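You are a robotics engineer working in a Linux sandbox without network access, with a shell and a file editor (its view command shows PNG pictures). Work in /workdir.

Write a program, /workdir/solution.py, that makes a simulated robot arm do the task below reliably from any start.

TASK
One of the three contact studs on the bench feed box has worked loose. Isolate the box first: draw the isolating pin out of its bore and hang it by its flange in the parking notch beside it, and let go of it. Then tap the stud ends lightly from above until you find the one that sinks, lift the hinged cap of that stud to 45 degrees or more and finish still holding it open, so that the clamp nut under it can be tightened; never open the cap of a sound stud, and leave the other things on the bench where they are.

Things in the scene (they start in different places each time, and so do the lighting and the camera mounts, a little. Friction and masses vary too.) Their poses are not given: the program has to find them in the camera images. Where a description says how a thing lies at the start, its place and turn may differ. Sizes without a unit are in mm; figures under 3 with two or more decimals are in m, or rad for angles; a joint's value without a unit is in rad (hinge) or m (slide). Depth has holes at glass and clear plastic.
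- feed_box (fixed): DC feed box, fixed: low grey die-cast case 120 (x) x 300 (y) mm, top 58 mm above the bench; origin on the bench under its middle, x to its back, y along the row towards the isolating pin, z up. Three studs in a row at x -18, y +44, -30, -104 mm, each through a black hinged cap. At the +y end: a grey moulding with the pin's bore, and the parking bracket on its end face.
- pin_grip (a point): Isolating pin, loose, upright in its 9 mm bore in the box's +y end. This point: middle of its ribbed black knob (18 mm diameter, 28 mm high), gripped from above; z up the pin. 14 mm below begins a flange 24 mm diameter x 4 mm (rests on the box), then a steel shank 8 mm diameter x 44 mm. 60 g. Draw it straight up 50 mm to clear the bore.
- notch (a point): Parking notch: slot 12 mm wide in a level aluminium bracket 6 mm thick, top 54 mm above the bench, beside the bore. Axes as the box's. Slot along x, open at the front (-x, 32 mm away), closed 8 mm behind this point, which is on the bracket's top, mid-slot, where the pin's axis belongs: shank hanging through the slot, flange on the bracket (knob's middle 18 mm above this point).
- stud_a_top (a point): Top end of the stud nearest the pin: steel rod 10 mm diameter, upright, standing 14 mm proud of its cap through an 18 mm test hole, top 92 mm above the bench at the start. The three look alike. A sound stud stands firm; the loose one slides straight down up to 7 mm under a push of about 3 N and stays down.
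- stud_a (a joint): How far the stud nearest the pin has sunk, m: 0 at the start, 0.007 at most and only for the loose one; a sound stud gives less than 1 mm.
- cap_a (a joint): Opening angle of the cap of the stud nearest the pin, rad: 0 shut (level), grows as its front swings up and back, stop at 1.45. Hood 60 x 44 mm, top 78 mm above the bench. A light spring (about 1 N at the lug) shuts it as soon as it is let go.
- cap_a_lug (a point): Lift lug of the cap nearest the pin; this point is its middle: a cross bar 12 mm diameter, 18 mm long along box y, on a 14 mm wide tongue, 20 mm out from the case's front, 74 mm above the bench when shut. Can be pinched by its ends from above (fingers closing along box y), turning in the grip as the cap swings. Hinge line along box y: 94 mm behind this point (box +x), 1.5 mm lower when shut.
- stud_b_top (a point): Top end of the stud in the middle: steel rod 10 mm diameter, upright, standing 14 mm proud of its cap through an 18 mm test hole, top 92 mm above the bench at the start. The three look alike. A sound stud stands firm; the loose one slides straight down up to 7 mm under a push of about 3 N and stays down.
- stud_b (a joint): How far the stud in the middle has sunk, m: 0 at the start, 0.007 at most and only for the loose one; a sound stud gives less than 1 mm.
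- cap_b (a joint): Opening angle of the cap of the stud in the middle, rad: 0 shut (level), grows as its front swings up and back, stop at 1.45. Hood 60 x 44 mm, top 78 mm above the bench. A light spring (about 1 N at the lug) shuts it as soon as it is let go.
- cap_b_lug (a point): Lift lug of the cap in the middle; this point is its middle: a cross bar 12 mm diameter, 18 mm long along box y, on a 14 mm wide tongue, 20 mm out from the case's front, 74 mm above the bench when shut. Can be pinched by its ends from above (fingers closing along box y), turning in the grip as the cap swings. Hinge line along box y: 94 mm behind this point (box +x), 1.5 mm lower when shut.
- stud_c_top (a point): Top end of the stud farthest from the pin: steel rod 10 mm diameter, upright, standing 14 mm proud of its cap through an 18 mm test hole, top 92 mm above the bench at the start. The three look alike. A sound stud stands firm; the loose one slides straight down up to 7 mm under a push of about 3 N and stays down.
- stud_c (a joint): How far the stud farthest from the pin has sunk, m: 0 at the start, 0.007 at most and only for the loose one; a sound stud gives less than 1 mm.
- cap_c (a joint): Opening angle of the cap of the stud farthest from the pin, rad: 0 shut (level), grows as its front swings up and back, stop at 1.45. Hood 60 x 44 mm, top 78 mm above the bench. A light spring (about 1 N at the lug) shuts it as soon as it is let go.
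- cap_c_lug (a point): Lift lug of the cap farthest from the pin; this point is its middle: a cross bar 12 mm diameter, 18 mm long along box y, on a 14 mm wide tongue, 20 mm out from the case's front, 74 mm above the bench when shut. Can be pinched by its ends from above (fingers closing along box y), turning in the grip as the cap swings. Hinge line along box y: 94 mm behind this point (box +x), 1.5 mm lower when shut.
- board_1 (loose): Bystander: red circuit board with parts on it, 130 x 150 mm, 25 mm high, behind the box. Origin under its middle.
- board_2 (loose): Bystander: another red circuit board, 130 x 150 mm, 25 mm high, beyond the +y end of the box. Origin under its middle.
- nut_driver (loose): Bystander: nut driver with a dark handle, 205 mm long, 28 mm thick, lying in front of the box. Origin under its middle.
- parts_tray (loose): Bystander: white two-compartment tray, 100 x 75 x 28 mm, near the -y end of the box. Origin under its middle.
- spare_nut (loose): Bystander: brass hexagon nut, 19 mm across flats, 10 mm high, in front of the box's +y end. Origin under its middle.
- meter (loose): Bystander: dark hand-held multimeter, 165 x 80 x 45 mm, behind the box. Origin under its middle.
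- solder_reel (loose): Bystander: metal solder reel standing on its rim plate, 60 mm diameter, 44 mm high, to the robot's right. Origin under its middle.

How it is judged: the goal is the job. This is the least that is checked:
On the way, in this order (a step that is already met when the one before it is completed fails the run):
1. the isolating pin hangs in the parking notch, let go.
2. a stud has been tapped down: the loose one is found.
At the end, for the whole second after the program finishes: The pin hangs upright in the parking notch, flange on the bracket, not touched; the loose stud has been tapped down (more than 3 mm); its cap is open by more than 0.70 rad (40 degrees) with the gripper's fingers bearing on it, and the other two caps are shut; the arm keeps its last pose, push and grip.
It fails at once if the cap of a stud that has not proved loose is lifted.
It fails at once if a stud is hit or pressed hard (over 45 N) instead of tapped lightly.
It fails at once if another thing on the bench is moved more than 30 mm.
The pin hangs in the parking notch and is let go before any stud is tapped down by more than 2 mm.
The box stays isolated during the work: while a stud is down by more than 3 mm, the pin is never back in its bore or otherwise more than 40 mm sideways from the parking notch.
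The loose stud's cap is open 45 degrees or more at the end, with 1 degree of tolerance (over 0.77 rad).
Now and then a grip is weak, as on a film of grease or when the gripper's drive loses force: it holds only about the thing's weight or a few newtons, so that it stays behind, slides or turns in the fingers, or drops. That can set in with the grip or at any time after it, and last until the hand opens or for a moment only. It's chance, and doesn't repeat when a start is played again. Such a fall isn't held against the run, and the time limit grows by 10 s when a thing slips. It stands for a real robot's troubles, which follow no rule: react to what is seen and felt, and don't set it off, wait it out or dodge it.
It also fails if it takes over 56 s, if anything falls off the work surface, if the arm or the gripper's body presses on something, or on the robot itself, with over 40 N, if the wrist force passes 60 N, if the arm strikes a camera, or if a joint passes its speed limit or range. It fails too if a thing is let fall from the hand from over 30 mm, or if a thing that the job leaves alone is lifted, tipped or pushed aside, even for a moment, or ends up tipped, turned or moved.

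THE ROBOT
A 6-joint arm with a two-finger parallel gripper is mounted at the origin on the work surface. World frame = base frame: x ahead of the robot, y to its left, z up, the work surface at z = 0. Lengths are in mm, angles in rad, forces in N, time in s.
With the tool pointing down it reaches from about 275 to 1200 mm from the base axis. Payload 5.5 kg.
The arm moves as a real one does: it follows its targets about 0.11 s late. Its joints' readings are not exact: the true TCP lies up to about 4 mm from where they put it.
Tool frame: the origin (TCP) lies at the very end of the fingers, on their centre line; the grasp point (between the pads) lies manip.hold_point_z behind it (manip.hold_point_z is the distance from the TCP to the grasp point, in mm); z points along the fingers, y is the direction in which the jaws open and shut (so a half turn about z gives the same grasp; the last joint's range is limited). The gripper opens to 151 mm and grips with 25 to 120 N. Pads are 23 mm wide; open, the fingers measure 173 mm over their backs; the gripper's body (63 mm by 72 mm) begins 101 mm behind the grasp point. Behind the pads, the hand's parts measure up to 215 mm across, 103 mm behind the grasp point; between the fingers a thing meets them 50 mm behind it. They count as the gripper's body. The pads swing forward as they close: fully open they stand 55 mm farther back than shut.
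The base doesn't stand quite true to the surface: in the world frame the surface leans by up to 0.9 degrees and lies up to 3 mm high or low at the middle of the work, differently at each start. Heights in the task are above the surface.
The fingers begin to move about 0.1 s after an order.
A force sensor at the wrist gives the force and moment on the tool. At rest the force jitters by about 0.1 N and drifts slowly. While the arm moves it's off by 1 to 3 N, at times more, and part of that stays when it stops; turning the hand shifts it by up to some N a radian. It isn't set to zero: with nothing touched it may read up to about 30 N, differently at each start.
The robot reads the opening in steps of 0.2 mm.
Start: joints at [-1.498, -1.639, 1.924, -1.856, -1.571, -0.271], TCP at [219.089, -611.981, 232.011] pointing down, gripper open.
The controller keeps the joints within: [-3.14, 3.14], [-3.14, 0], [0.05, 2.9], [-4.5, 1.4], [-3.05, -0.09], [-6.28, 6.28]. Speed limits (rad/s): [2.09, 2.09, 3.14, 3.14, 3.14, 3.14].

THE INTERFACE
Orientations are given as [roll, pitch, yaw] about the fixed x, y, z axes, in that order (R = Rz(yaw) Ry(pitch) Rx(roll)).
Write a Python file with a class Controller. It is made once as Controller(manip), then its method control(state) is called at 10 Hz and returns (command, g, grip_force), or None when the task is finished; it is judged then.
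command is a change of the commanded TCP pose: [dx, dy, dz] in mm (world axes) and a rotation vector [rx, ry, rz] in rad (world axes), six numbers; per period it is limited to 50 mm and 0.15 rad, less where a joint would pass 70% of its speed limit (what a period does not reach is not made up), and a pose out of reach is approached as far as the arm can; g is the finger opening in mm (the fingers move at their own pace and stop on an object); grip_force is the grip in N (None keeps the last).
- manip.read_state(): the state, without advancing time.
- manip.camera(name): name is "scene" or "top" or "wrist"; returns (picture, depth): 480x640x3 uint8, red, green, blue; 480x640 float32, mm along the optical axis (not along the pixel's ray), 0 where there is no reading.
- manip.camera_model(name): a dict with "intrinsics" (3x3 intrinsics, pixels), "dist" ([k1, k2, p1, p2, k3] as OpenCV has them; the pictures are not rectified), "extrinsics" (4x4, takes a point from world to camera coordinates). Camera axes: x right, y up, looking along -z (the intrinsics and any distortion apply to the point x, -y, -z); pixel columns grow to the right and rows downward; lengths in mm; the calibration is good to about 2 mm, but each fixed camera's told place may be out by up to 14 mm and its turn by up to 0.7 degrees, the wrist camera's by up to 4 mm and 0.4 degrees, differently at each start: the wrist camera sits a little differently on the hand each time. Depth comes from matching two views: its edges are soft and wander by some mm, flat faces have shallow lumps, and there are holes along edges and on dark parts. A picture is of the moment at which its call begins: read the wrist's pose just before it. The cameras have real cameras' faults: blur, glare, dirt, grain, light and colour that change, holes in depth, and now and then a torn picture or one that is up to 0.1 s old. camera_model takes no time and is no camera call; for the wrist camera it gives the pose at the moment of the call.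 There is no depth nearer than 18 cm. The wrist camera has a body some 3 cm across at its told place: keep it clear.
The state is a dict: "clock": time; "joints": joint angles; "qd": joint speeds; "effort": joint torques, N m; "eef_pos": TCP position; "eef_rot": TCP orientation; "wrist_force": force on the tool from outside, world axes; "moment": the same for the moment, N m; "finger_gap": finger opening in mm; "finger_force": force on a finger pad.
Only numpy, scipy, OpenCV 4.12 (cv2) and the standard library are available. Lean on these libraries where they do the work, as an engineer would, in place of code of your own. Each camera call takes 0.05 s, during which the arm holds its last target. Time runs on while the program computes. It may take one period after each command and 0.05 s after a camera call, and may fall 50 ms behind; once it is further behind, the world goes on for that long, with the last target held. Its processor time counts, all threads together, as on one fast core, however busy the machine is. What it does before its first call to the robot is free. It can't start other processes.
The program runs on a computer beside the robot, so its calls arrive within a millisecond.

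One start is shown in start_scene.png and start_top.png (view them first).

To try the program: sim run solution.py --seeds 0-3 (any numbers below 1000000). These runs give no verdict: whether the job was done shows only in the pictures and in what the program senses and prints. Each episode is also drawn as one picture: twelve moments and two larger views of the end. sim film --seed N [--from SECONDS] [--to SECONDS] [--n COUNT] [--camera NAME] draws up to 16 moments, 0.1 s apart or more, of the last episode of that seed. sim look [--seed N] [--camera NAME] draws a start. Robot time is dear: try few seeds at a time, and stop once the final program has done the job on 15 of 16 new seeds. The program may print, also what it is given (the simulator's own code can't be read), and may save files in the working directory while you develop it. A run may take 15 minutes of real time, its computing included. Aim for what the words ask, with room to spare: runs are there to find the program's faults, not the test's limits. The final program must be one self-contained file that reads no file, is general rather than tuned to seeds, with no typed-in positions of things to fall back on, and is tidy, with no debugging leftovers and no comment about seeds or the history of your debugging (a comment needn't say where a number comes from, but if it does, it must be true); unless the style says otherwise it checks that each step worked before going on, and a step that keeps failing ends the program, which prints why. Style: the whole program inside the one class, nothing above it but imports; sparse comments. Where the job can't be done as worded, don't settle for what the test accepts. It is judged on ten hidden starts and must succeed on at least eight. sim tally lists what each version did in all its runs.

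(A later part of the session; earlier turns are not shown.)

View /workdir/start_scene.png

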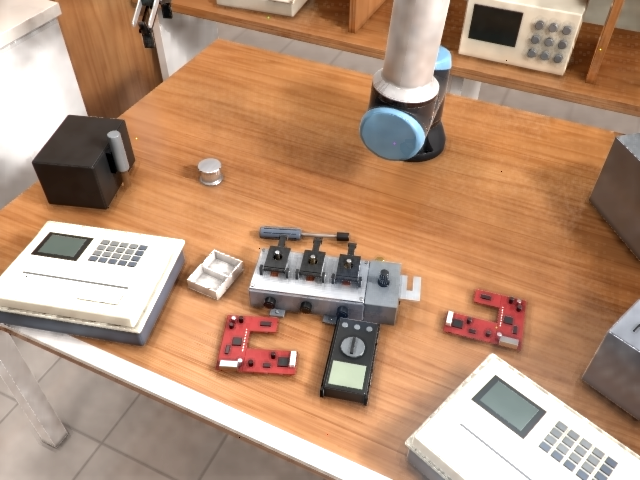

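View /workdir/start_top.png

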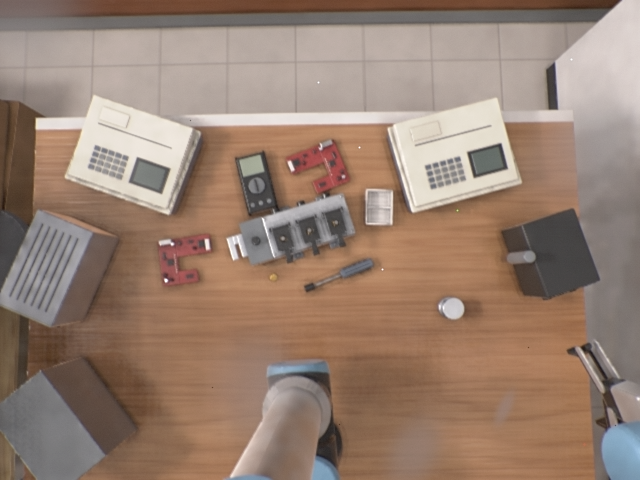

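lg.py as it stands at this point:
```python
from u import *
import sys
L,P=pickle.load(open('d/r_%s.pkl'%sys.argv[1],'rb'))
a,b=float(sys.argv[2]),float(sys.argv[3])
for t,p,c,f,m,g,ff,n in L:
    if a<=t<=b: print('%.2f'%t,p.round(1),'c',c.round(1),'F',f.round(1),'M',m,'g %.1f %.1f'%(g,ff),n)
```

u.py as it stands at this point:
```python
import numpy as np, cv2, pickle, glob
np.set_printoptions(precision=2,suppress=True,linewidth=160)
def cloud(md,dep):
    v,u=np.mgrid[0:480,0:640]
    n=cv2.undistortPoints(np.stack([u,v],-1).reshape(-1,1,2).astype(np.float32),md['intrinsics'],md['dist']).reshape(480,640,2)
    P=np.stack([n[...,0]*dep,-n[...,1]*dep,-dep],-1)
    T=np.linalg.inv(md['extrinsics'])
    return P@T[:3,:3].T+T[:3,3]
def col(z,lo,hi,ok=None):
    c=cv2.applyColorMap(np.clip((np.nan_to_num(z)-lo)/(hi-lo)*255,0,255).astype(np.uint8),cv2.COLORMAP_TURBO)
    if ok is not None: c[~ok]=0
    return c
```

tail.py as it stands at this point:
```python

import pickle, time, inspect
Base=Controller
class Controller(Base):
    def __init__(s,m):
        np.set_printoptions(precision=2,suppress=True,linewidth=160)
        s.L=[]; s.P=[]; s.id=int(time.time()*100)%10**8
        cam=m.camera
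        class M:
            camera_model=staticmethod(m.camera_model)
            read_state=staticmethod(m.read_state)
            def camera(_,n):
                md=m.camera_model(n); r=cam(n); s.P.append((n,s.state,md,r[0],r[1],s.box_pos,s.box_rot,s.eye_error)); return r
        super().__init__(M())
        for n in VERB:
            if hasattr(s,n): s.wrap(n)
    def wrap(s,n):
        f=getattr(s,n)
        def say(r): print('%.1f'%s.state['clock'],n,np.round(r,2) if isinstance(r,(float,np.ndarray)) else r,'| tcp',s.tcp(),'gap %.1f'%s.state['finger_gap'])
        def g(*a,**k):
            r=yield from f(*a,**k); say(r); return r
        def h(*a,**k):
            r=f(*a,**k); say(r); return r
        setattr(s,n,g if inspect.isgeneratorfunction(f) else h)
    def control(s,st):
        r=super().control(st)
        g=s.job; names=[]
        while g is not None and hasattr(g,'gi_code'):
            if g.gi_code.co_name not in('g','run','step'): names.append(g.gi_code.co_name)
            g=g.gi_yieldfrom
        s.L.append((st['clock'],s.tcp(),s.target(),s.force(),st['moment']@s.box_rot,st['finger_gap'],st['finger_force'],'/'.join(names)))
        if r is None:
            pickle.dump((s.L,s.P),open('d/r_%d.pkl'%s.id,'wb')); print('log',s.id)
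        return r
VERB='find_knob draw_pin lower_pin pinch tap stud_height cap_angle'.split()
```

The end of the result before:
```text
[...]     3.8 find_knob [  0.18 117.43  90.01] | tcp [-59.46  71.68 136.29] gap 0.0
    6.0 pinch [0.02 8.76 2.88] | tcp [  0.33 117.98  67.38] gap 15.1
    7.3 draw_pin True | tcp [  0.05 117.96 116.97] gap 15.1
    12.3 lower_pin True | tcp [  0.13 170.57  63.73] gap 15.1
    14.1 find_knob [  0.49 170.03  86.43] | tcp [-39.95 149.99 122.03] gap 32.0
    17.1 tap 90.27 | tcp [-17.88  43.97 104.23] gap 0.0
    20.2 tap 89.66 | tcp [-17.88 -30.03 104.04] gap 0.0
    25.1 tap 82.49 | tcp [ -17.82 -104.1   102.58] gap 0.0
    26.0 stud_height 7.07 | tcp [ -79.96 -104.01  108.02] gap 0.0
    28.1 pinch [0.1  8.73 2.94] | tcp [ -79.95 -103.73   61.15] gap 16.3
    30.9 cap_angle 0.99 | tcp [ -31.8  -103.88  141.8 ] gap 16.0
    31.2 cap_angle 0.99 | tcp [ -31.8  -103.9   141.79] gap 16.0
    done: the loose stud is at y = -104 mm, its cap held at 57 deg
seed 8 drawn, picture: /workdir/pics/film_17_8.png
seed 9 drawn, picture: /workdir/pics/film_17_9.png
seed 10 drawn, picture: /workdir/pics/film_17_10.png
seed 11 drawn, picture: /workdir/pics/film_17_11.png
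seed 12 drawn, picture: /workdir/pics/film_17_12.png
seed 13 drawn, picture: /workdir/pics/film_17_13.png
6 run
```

```bash
cd /workdir; rm d/r_*; python3 - <<'E'
t=open('tail.py').read()
t=t.replace("pickle.dump((s.L,s.P)","pickle.dump((s.L,s.P[-6:])")
t=t.replace("        if r is None:\n","""        if r is not None and INJ:
            for j in INJ:
                if j[2]>0 and j[0] in '/'.join(names) and (j[3] or j[1](s.tcp())):
                    if not j[3]: print('%.1f inject'%st['clock'],j[0],s.tcp())
                    j[3]=True; j[2]-=1; r=(r[0],18.8,r[2])
        if r is None:
""")
t+="INJ=[]\n"
open('tail.py','w').write(t)
E
inj(){ cat solution.py tail.py > inj$1.py; echo "$2" >> inj$1.py; sim run inj$1.py --seeds $1 | cut -c1-130; }
inj 20 "INJ=[['draw_pin',lambda p:p[2]>75,2,False],['swing_cap',lambda p:p[2]>105,2,False]]"
inj 21 "INJ=[['carry_pin/move',lambda p:p[2]>112 and 119<p[1]<140 and abs(p[0])<1,2,False]]"
inj 22 "INJ=[['draw_pin',lambda p:p[2]>69,30,False]]"
inj 23 "INJ=[['lower_pin',lambda p:p[2]<108,2,False],['swing_cap',lambda p:p[2]>62,2,False]]"
```

```text
seed 20: ran (34.46 s, 0.21 s of it while the program computed)
  peaks (forces smoothed over 0.04 s; joint_speed as a share of its limit): {'wrist_N': 10.94, 'joint_speed': 0.55}
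  printed:
    3.9 find_knob [ -0.36 117.55  90.04] | tcp [-70.44  50.92 140.15] gap -0.0
    6.1 pinch [ 2.78 -2.97  1.11] | tcp [  0.22 117.95  67.32] gap 15.1
    6.6 inject draw_pin [ -0.08 117.99  79.2 ]
    7.0 draw_pin False | tcp [  0.05 118.   103.86] gap 4.5
    8.5 find_knob [  0.68 118.11  90.31] | tcp [-39.98 149.99 122.03] gap 32.0
    10.4 pinch [ 2.85 -3.19  1.15] | tcp [  0.25 118.    67.35] gap 15.1
    11.8 draw_pin True | tcp [ -0.   117.97 116.98] gap 15.1
    16.8 lower_pin True | tcp [  0.05 170.58  63.43] gap 15.1
    18.5 find_knob [  0.97 170.39  86.24] | tcp [-39.96 150.01 122.05] gap 32.0
    23.0 tap 84.33 | tcp [-17.87  43.97 102.95] gap 0.0
    23.9 stud_height 7.05 | tcp [-79.95  44.   108.03] gap 0.0
    25.4 pinch [ 2.84 -3.21  0.9 ] | tcp [-79.97  44.    61.14] gap 16.3
    26.7 inject swing_cap [-67.18  44.04 107.15]
    27.4 cap_angle 0.01 | tcp [-47.28  43.96 130.85] gap -0.0
    27.7 cap_angle 0.01 | tcp [-47.3   43.99 130.84] gap 0.0
    30.1 pinch [ 2.99 -3.22  0.88] | tcp [-79.94  43.97  61.16] gap 16.3
    32.8 cap_angle 1.02 | tcp [-31.99  43.94 141.65] gap 16.3
    33.1 cap_angle 1.02 | tcp [-32.04  43.95 141.61] gap 16.3
    done: the loose stud is at y = 44 mm, its cap held at 58 deg
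    log 21916403
seed 20 drawn, picture: /workdir/pics/film_18_20.png
1 run
seed 21: ran (15.32 s, 0.17 s of it while the program computed)
  peaks (forces smoothed over 0.04 s; joint_speed as a share of its limit): {'wrist_N': 13.15, 'joint_speed': 0.51}
  printed:
    3.8 find_knob [  0.24 117.11  89.98] | tcp [-52.65  75.26 143.18] gap 0.0
    6.0 pinch [-3.3   3.22 -0.28] | tcp [  0.17 118.01  67.3 ] gap 15.1
    7.4 draw_pin True | tcp [ -0.03 117.99 116.96] gap 15.1
    7.6 inject carry_pin/move [ -0.08 120.06 116.93]
    9.4 lower_pin False | tcp [  0.91 170.62 113.61] gap 14.6
    10.9 lower_pin False | tcp [-11.05 170.61 113.61] gap 14.6
    12.4 lower_pin False | tcp [-11.27 173.6  113.34] gap 14.6
    13.8 lower_pin False | tcp [-11.04 167.56 113.64] gap 14.6
    stopped at 14.0 s: the pin's shank does not enter the notch
    log 21929188
seed 21 drawn, picture: /workdir/pics/film_19_21.png
1 run
seed 22: ran (36.95 s, 0.15 s of it while the program computed)
  peaks (forces smoothed over 0.04 s; joint_speed as a share of its limit): {'wrist_N': 14.73, 'joint_speed': 0.46}
  printed:
    3.6 find_knob [ -0.68 117.21  90.1 ] | tcp [-68.74  60.85 136.01] gap -0.0
    5.8 pinch [-1.45 -4.6  -8.17] | tcp [  0.26 117.9   67.39] gap 15.1
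    6.0 inject draw_pin [ -0.12 118.02  70.38]
    10.2 lower_pin True | tcp [  0.04 117.99  96.62] gap 0.2
    10.2 draw_pin False | tcp [  0.04 117.99  96.62] gap 0.2
    11.9 find_knob [  0.98 118.45  90.16] | tcp [-39.96 149.97 122.05] gap 32.0
    13.8 pinch [-1.7  -4.7  -8.13] | tcp [  0.24 117.97  67.4 ] gap 15.1
    15.7 draw_pin True | tcp [  0.02 117.97 122.14] gap 14.3
    20.9 lower_pin True | tcp [  0.24 170.58  68.47] gap 14.3
    22.6 find_knob [  1.31 170.77  86.37] | tcp [-39.92 149.96 122.08] gap 32.0
    25.6 tap 90.42 | tcp [-17.88  43.94 104.27] gap 0.0
    30.2 tap 83.5 | tcp [-17.83 -30.11 102.86] gap -0.0
    31.1 stud_height 6.86 | tcp [-79.96 -30.03 108.05] gap 0.0
    32.5 pinch [-1.61 -4.95 -8.05] | tcp [-79.96 -29.89  61.15] gap 16.3
    35.2 cap_angle 1.0 | tcp [-31.78 -30.03 141.72] gap 16.3
    35.6 cap_angle 1.0 | tcp [-31.8  -30.06 141.73] gap 16.3
    done: the loose stud is at y = -30 mm, its cap held at 57 deg
    log 21937315
seed 22 drawn, picture: /workdir/pics/film_20_22.png
1 run
seed 23: ran (39.4 s, 0.1 s of it while the program computed)
  peaks (forces smoothed over 0.04 s; joint_speed as a share of its limit): {'wrist_N': 15.41, 'joint_speed': 0.48}
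  printed:
    3.7 find_knob [  0.07 117.25  89.94] | tcp [-63.93  56.4  132.4 ] gap 0.0
    5.8 pinch [-7.58  6.82 -0.39] | tcp [  0.23 117.96  67.34] gap 15.1
    6.5 draw_pin False | tcp [  0.   117.97  91.45] gap 7.9
    8.2 find_knob [  0.71 118.    90.53] | tcp [-39.94 149.96 122.05] gap 32.0
    10.1 pinch [-7.52  6.82 -0.49] | tcp [  0.26 117.9   67.36] gap 15.1
    12.0 draw_pin True | tcp [ -0.03 118.   122.59] gap 14.3
    14.6 inject lower_pin [  0.06 170.59 106.92]
    15.2 lower_pin True | tcp [ -0.03 170.58  95.05] gap 0.2
    16.8 find_knob [  0.79 170.15  86.65] | tcp [-39.96 149.98 122.01] gap 32.0
    19.6 tap 90.77 | tcp [-17.97  43.97 102.2 ] gap 0.0
    24.2 tap 83.59 | tcp [-17.84 -30.08 102.82] gap -0.0
    25.1 stud_height 6.93 | tcp [-79.97 -30.03 108.  ] gap 0.0
    26.8 pinch [-7.73  6.65 -0.67] | tcp [-79.97 -29.82  61.13] gap 16.3
    27.1 inject swing_cap [-80.07 -29.66  62.73]
    29.5 cap_angle 0.88 | tcp [-34.47 -29.95 142.76] gap 15.3
    29.9 cap_angle 0.88 | tcp [-34.49 -29.94 142.76] gap 15.3
    35.0 pinch [-7.36  6.83 -0.38] | tcp [-79.95 -29.84  61.14] gap 16.3
    37.7 cap_angle 1.01 | tcp [-32.03 -29.93 141.68] gap 16.3
    38.0 cap_angle 1.01 | tcp [-32.02 -29.96 141.71] gap 16.3
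    done: the loose stud is at y = -30 mm, its cap held at 58 deg
    log 21957251
seed 23 drawn, picture: /workdir/pics/film_21_23.png
1 run
```

```bash
cd /workdir; python3 lg.py 21929188 7.3 11 | cut -c1-140; python3 lg.py 21957251 5.6 12.3 | cut -c1-140 | grep -E "draw|pinch"; python3 - <<'E'
from u import *
L,P=pickle.load(open('d/r_21929188.pkl','rb'))
n,st,md,im,dep,bp,br,ee=P[-1]
B=(cloud(md,dep)-bp)@br; t=(st['eef_pos']-bp)@br; print(t,ee)
a=cv2.resize(im[170:330,240:400,::-1],(640,640)); b=cv2.resize(col(B[...,2],50,150,dep>0)[170:330,240:400],(640,640),interpolation=0)
Q=B[dep>0]-t; Q=Q[(abs(Q[:,1])<6)&(abs(Q[:,0])<70)]
c=np.zeros((640,640,3),np.uint8)
for x,y,z in Q: cv2.circle(c,(int(320+x*5),int(220-z*5)),1,(255,255,255))
cv2.circle(c,(320,220),4,(0,0,255))
cv2.imwrite('m.png',np.hstack([a,b,c]))
E
sim film --seed 21 --from 7.4 --to 9.6 --n 8 --camera scene
```

View /workdir/m.png

```text
7.37 [ -0. 118. 117.] c [ -0.  119.6 117. ] F [-3.2  3.2 -1.2] M [-0.04 -0.13 -0.03] g 15.1 39.9 park_pin/carry_pin/move
7.52 [ -0.1 118.3 116.9] c [ -0.  124.2 117. ] F [-3.2  2.8 -0.9] M [-0.09 -0.14 -0.02] g 15.1 39.9 park_pin/carry_pin/move
7.62 [ -0.1 120.1 116.9] c [ -0.  131.1 117. ] F [-3.6  2.7 -0.7] M [-0.13 -0.13 -0.02] g 15.1 39.9 park_pin/carry_pin/move
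7.72 [ -0.  124.3 116.9] c [ -0.  139.7 117. ] F [-3.3  2.6 -1.1] M [-0.12 -0.14 -0.03] g 15.1 39.9 park_pin/carry_pin/move
7.82 [ -0.  130.9 117. ] c [ -0.  148.9 117. ] F [-3.5  3.  -0.6] M [-0.11 -0.13 -0.04] g 18.9 0.0 park_pin/carry_pin/move
7.92 [  0.1 139.1 117.1] c [ -0.  157.4 117. ] F [-2.7  1.6  1.5] M [-0.8  -0.15 -0.03] g 18.9 4.6 park_pin/carry_pin/move
8.02 [  0.6 147.6 117.6] c [ -0.  164.4 117. ] F [-3.3 -1.5  5.5] M [-2.04 -0.11 -0.03] g 15.1 39.9 park_pin/carry_pin/move
8.12 [  0.6 156.  117.5] c [ -0. 169. 117.] F [-2.7 -1.2  1.7] M [-1.09 -0.3  -0.03] g 14.8 38.3 park_pin/carry_pin/move
8.22 [  0.1 163.4 117.1] c [ -0.  170.6 117. ] F [-2.9  3.4 -1. ] M [ 0.04 -0.11 -0.03] g 14.6 39.5 park_pin/carry_pin/move
8.32 [ -0.1 168.  116.9] c [ -0.  170.6 117. ] F [-2.8  3.4 -1. ] M [ 0.05 -0.13 -0.01] g 14.6 39.5 park_pin/carry_pin/move/wait
8.42 [ -0.1 170.1 117. ] c [ -0.  170.6 117. ] F [-3.2  3.1 -0.9] M [ 0.02 -0.13 -0.02] g 14.6 39.5 park_pin/carry_pin/lower_pin/tare/wait
8.52 [ -0.1 170.5 117. ] c [ -0.  170.6 117. ] F [-3.4  3.1 -1. ] M [-0.03 -0.14 -0.02] g 14.6 39.5 park_pin/carry_pin/lower_pin/tare/wait
8.62 [ -0.1 170.6 116.9] c [ -0.  170.6 115.8] F [-3.4  2.8 -0.9] M [-0.04 -0.13 -0.01] g 14.6 39.5 park_pin/carry_pin/lower_pin
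8.77 [ -0.  170.6 116.8] c [ -0.  170.6 114.6] F [-3.2  2.9 -0.8] M [-0.05 -0.14 -0.02] g 14.6 39.5 park_pin/carry_pin/lower_pin
8.92 [ -0.1 170.6 115.6] c [ -0.  170.6 113.4] F [-3.4  2.8 -0.5] M [-0.05 -0.13 -0.02] g 14.6 39.5 park_pin/carry_pin/lower_pin
9.07 [ -0.  170.6 114.4] c [ -0.  170.6 112.2] F [-3.3  3.1 -0.7] M [-0.05 -0.14 -0.03] g 14.6 39.5 park_pin/carry_pin/lower_pin
9.22 [  0.4 170.6 113.8] c [ -0.  170.6 114.1] F [-3.5  3.6  8.2] M [-0.13  0.03 -0.04] g 14.6 40.6 park_pin/carry_pin/lower_pin
9.37 [  0.9 170.6 113.6] c [ -0.  170.6 115.5] F [-3.7  3.3  8.3] M [-0.1   0.02 -0.03] g 14.6 41.0 park_pin/carry_pin/move
9.47 [  0.2 170.6 114.2] c [ -0.  170.6 117. ] F [-3.3  3.  -0.6] M [-0.05 -0.09 -0.02] g 14.6 39.5 park_pin/carry_pin/move
9.57 [ -0.1 170.6 115.4] c [ -3.  170.6 117. ] F [-3.1  3.1 -1. ] M [-0.05 -0.13 -0.03] g 14.6 39.5 park_pin/carry_pin/move
9.67 [ -0.5 170.6 116.6] c [ -9.  170.6 117. ] F [-2.5  3.1 -0.3] M [-0.06 -0.22 -0.02] g 14.6 39.5 park_pin/carry_pin/move
9.77 [ -3.4 170.6 116.9] c [-12.  170.6 117. ] F [-2.7  3.3 -0.6] M [-0.05 -0.24 -0.03] g 14.6 39.5 park_pin/carry_pin/move
9.87 [ -8.2 170.6 116.9] c [-12.  170.6 117. ] F [-3.4  3.4 -1.2] M [-0.04 -0.07 -0.03] g 14.6 39.5 park_pin/carry_pin/move/wait
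9.97 [-11.2 170.7 117. ] c [-12.  170.6 117. ] F [-3.5  2.8 -1.3] M [-0.05 -0.03 -0.04] g 14.6 39.5 park_pin/carry_pin/lower_pin/tare/wait
10.07 [-12.  170.6 116.9] c [-12.  170.6 117. ] F [-3.1  3.4 -1. ] M [-0.05 -0.11 -0.04] g 14.6 39.5 park_pin/carry_pin/lower_pin/tare/wait
10.17 [-12.1 170.6 117. ] c [-12.  170.6 115.8] F [-3.1  3.1 -1. ] M [-0.05 -0.12 -0.03] g 14.6 39.5 park_pin/carry_pin/lower_pin
10.32 [-12.  170.6 116.8] c [-12.  170.6 114.6] F [-3.2  3.4 -0.8] M [-0.05 -0.14 -0.04] g 14.6 39.5 park_pin/carry_pin/lower_pin
10.47 [-12.1 170.6 115.6] c [-12.  170.6 113.4] F [-3.3  3.  -0.7] M [-0.05 -0.14 -0.03] g 14.6 39.5 park_pin/carry_pin/lower_pin
10.62 [-12.1 170.6 114.4] c [-12.  170.6 112.2] F [-2.9  3.2 -0.7] M [-0.05 -0.14 -0.03] g 14.6 39.5 park_pin/carry_pin/lower_pin
10.77 [-11.6 170.6 113.7] c [-12.  170.6 114. ] F [-3.8  3.   8.3] M [-0.12  0.04 -0.03] g 14.6 40.6 park_pin/carry_pin/lower_pin
10.92 [-11.  170.6 113.6] c [-12.  170.6 115.5] F [-3.7  3.4  8.5] M [-0.08  0.05 -0.04] g 14.6 41.0 park_pin/carry_pin/move
5.60 [  0. 118.  67.] c [ -0. 118.  67.] F [-7.4  7.  -0.6] M [-0.03 -0.05  0.28] g 25.8 0.0 park_pin/carry_pin/pinch/set_gap/wait
5.70 [  0.3 117.9  67.4] c [ -0. 118.  67.] F [-12.    8.3   7.9] M [0.49 1.67 0.29] g 15.1 39.4 park_pin/carry_pin/pinch/set_gap/wait
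5.80 [  0.2 118.   67.3] c [ -0.  118.   67.9] F [-11.4   7.8   7.6] M [0.39 1.38 0.28] g 15.1 39.4 park_pin/carry_pin/draw_pin
5.90 [  0.2 118.   67.3] c [ -0.  118.   70.3] F [-7.4  7.1 -1.1] M [-0.04 -0.03  0.28] g 15.5 33.7 park_pin/carry_pin/draw_pin
6.00 [ -0.1 118.   68. ] c [ -0.  118.   74.3] F [-7.7  6.8 -0.7] M [-0.05 -0.03  0.28] g 17.9 1.7 park_pin/carry_pin/draw_pin
6.10 [ -0.1 118.   70.4] c [ -0.  118.   79.5] F [-8.   6.8 -0.7] M [-0.03 -0.04  0.29] g 17.9 1.6 park_pin/carry_pin/draw_pin
6.20 [ -0.1 118.   74.2] c [ -0.  118.   85.5] F [-7.3  6.7 -0.6] M [-0.02 -0.04  0.29] g 17.9 1.4 park_pin/carry_pin/draw_pin
6.30 [ -0.1 118.   79.2] c [ -0. 118.  92.] F [-7.6  6.9 -1.1] M [-0.02 -0.05  0.28] g 17.9 1.1 park_pin/carry_pin/draw_pin
6.40 [ -0.  118.   85.1] c [ -0.  118.   98.5] F [-7.2  6.5 -0.5] M [-0.04 -0.04  0.28] g 17.7 1.6 park_pin/carry_pin/draw_pin
9.45 [ -0.3 118.   67.9] c [ -0. 118.  67.] F [-7.1  6.7 -1.3] M [-0.02 -0.04  0.28] g 39.9 0.0 park_pin/carry_pin/pinch/tare/wait
9.55 [ -0.1 118.   67. ] c [ -0. 118.  67.] F [-7.4  7.  -0.6] M [-0.03 -0.05  0.27] g 39.9 0.0 park_pin/carry_pin/pinch/tare/wait
9.65 [ -0.1 118.   66.9] c [ -0. 118.  67.] F [-7.7  6.7 -0.3] M [-0.02 -0.05  0.29] g 39.9 0.0 park_pin/carry_pin/pinch/set_gap/wait
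9.75 [ -0. 118.  67.] c [ -0. 118.  67.] F [-7.4  7.  -0.4] M [-0.02 -0.05  0.29] g 39.9 0.0 park_pin/carry_pin/pinch/set_gap/wait
9.85 [  0. 118.  67.] c [ -0. 118.  67.] F [-7.6  6.8 -0.6] M [-0.03 -0.05  0.29] g 25.8 0.0 park_pin/carry_pin/pinch/set_gap/wait
9.95 [  0.3 117.9  67.3] c [ -0. 118.  67.] F [-12.1   7.4   7.8] M [0.25 1.69 0.29] g 15.1 39.4 park_pin/carry_pin/pinch/set_gap/wait
10.05 [  0.3 117.9  67.4] c [ -0.  118.   67.9] F [-11.3   7.    7.6] M [0.13 1.39 0.28] g 15.1 39.4 park_pin/carry_pin/draw_pin
10.15 [  0.2 117.9  67.4] c [ -0.  118.   70.3] F [-8.7  7.1  1.9] M [-0.02  0.38  0.28] g 15.1 39.7 park_pin/carry_pin/draw_pin
10.25 [ -0.1 118.   68. ] c [ -0.  118.   74.3] F [-7.1  6.8 -1.3] M [-0.02 -0.02  0.28] g 15.1 39.9 park_pin/carry_pin/draw_pin
10.35 [ -0.2 118.   70.3] c [ -0.  118.   79.5] F [-7.6  6.4 -2. ] M [-0.02 -0.04  0.28] g 15.1 39.9 park_pin/carry_pin/draw_pin
10.45 [ -0.2 118.   74.1] c [ -0.  118.   85.5] F [-7.5  7.5 -1.6] M [-0.04 -0.05  0.28] g 15.1 39.9 park_pin/carry_pin/draw_pin
10.55 [ -0.1 118.   79.2] c [ -0. 118.  92.] F [-7.   6.7 -1.6] M [-0.02 -0.04  0.29] g 15.1 39.9 park_pin/carry_pin/draw_pin
10.65 [ -0.1 118.   85. ] c [ -0.  118.   98.5] F [-7.7  7.2 -1.6] M [-0.03 -0.05  0.28] g 15.1 39.9 park_pin/carry_pin/draw_pin
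10.75 [ -0.1 118.   91.4] c [ -0.  118.  104.5] F [-7.8  7.3 -1.4] M [-0.03 -0.05  0.28] g 15.5 33.7 park_pin/carry_pin/draw_pin
10.85 [ -0.  118.   97.8] c [ -0.  118.  109.7] F [-7.5  6.9 -1.5] M [-0.03 -0.04  0.28] g 17.4 5.4 park_pin/carry_pin/draw_pin
10.95 [ -0.  118.  103.8] c [ -0.  118.  113.7] F [-7.3  6.8 -2.1] M [-0.04 -0.04  0.28] g 14.3 42.9 park_pin/carry_pin/draw_pin
11.05 [  0. 118. 109.] c [ -0.  118.  116.1] F [-7.6  7.1 -1.3] M [-0.03 -0.04  0.28] g 14.3 42.9 park_pin/carry_pin/draw_pin
11.15 [  0. 118. 113.] c [ -0. 118. 117.] F [-7.5  6.8 -1.2] M [-0.03 -0.05  0.28] g 14.3 42.9 park_pin/carry_pin/draw_pin
11.25 [  0.  118.  115.6] c [ -0. 118. 117.] F [-7.4  7.  -0.5] M [-0.03 -0.05  0.27] g 14.3 42.9 park_pin/carry_pin/draw_pin/wait
11.35 [  0.  118.  116.7] c [ -0. 118. 117.] F [-7.7  6.9 -1.1] M [-0.03 -0.05  0.28] g 14.3 42.9 park_pin/carry_pin/draw_pin/wait
11.45 [ -0.  118.  116.9] c [ -0.  118.  118.4] F [-7.2  7.  -1.4] M [-0.03 -0.05  0.27] g 14.3 42.9 park_pin/carry_pin/draw_pin
11.60 [ -0.1 118.  117.1] c [ -0.  118.  121.3] F [-7.5  6.7 -1.4] M [-0.03 -0.04  0.29] g 14.3 42.9 park_pin/carry_pin/draw_pin
11.70 [ -0.1 118.  118.5] c [ -0.  118.  122.7] F [-7.3  7.1 -1.8] M [-0.03 -0.04  0.28] g 14.3 42.9 park_pin/carry_pin/draw_pin
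11.80 [ -0.1 118.  120.8] c [ -0.  118.  122.7] F [-7.3  6.8 -0.9] M [-0.03 -0.05  0.28] g 14.3 42.9 park_pin/carry_pin/draw_pin/wait
11.90 [  0.  118.  122.3] c [ -0.  118.  122.7] F [-7.3  6.6 -1. ] M [-0.03 -0.04  0.27] g 14.3 42.9 park_pin/carry_pin/draw_pin/wait
[-11.54 167.62 113.74] [3.3  0.51 0.19]
picture: /workdir/pics/part_0_21.png
```

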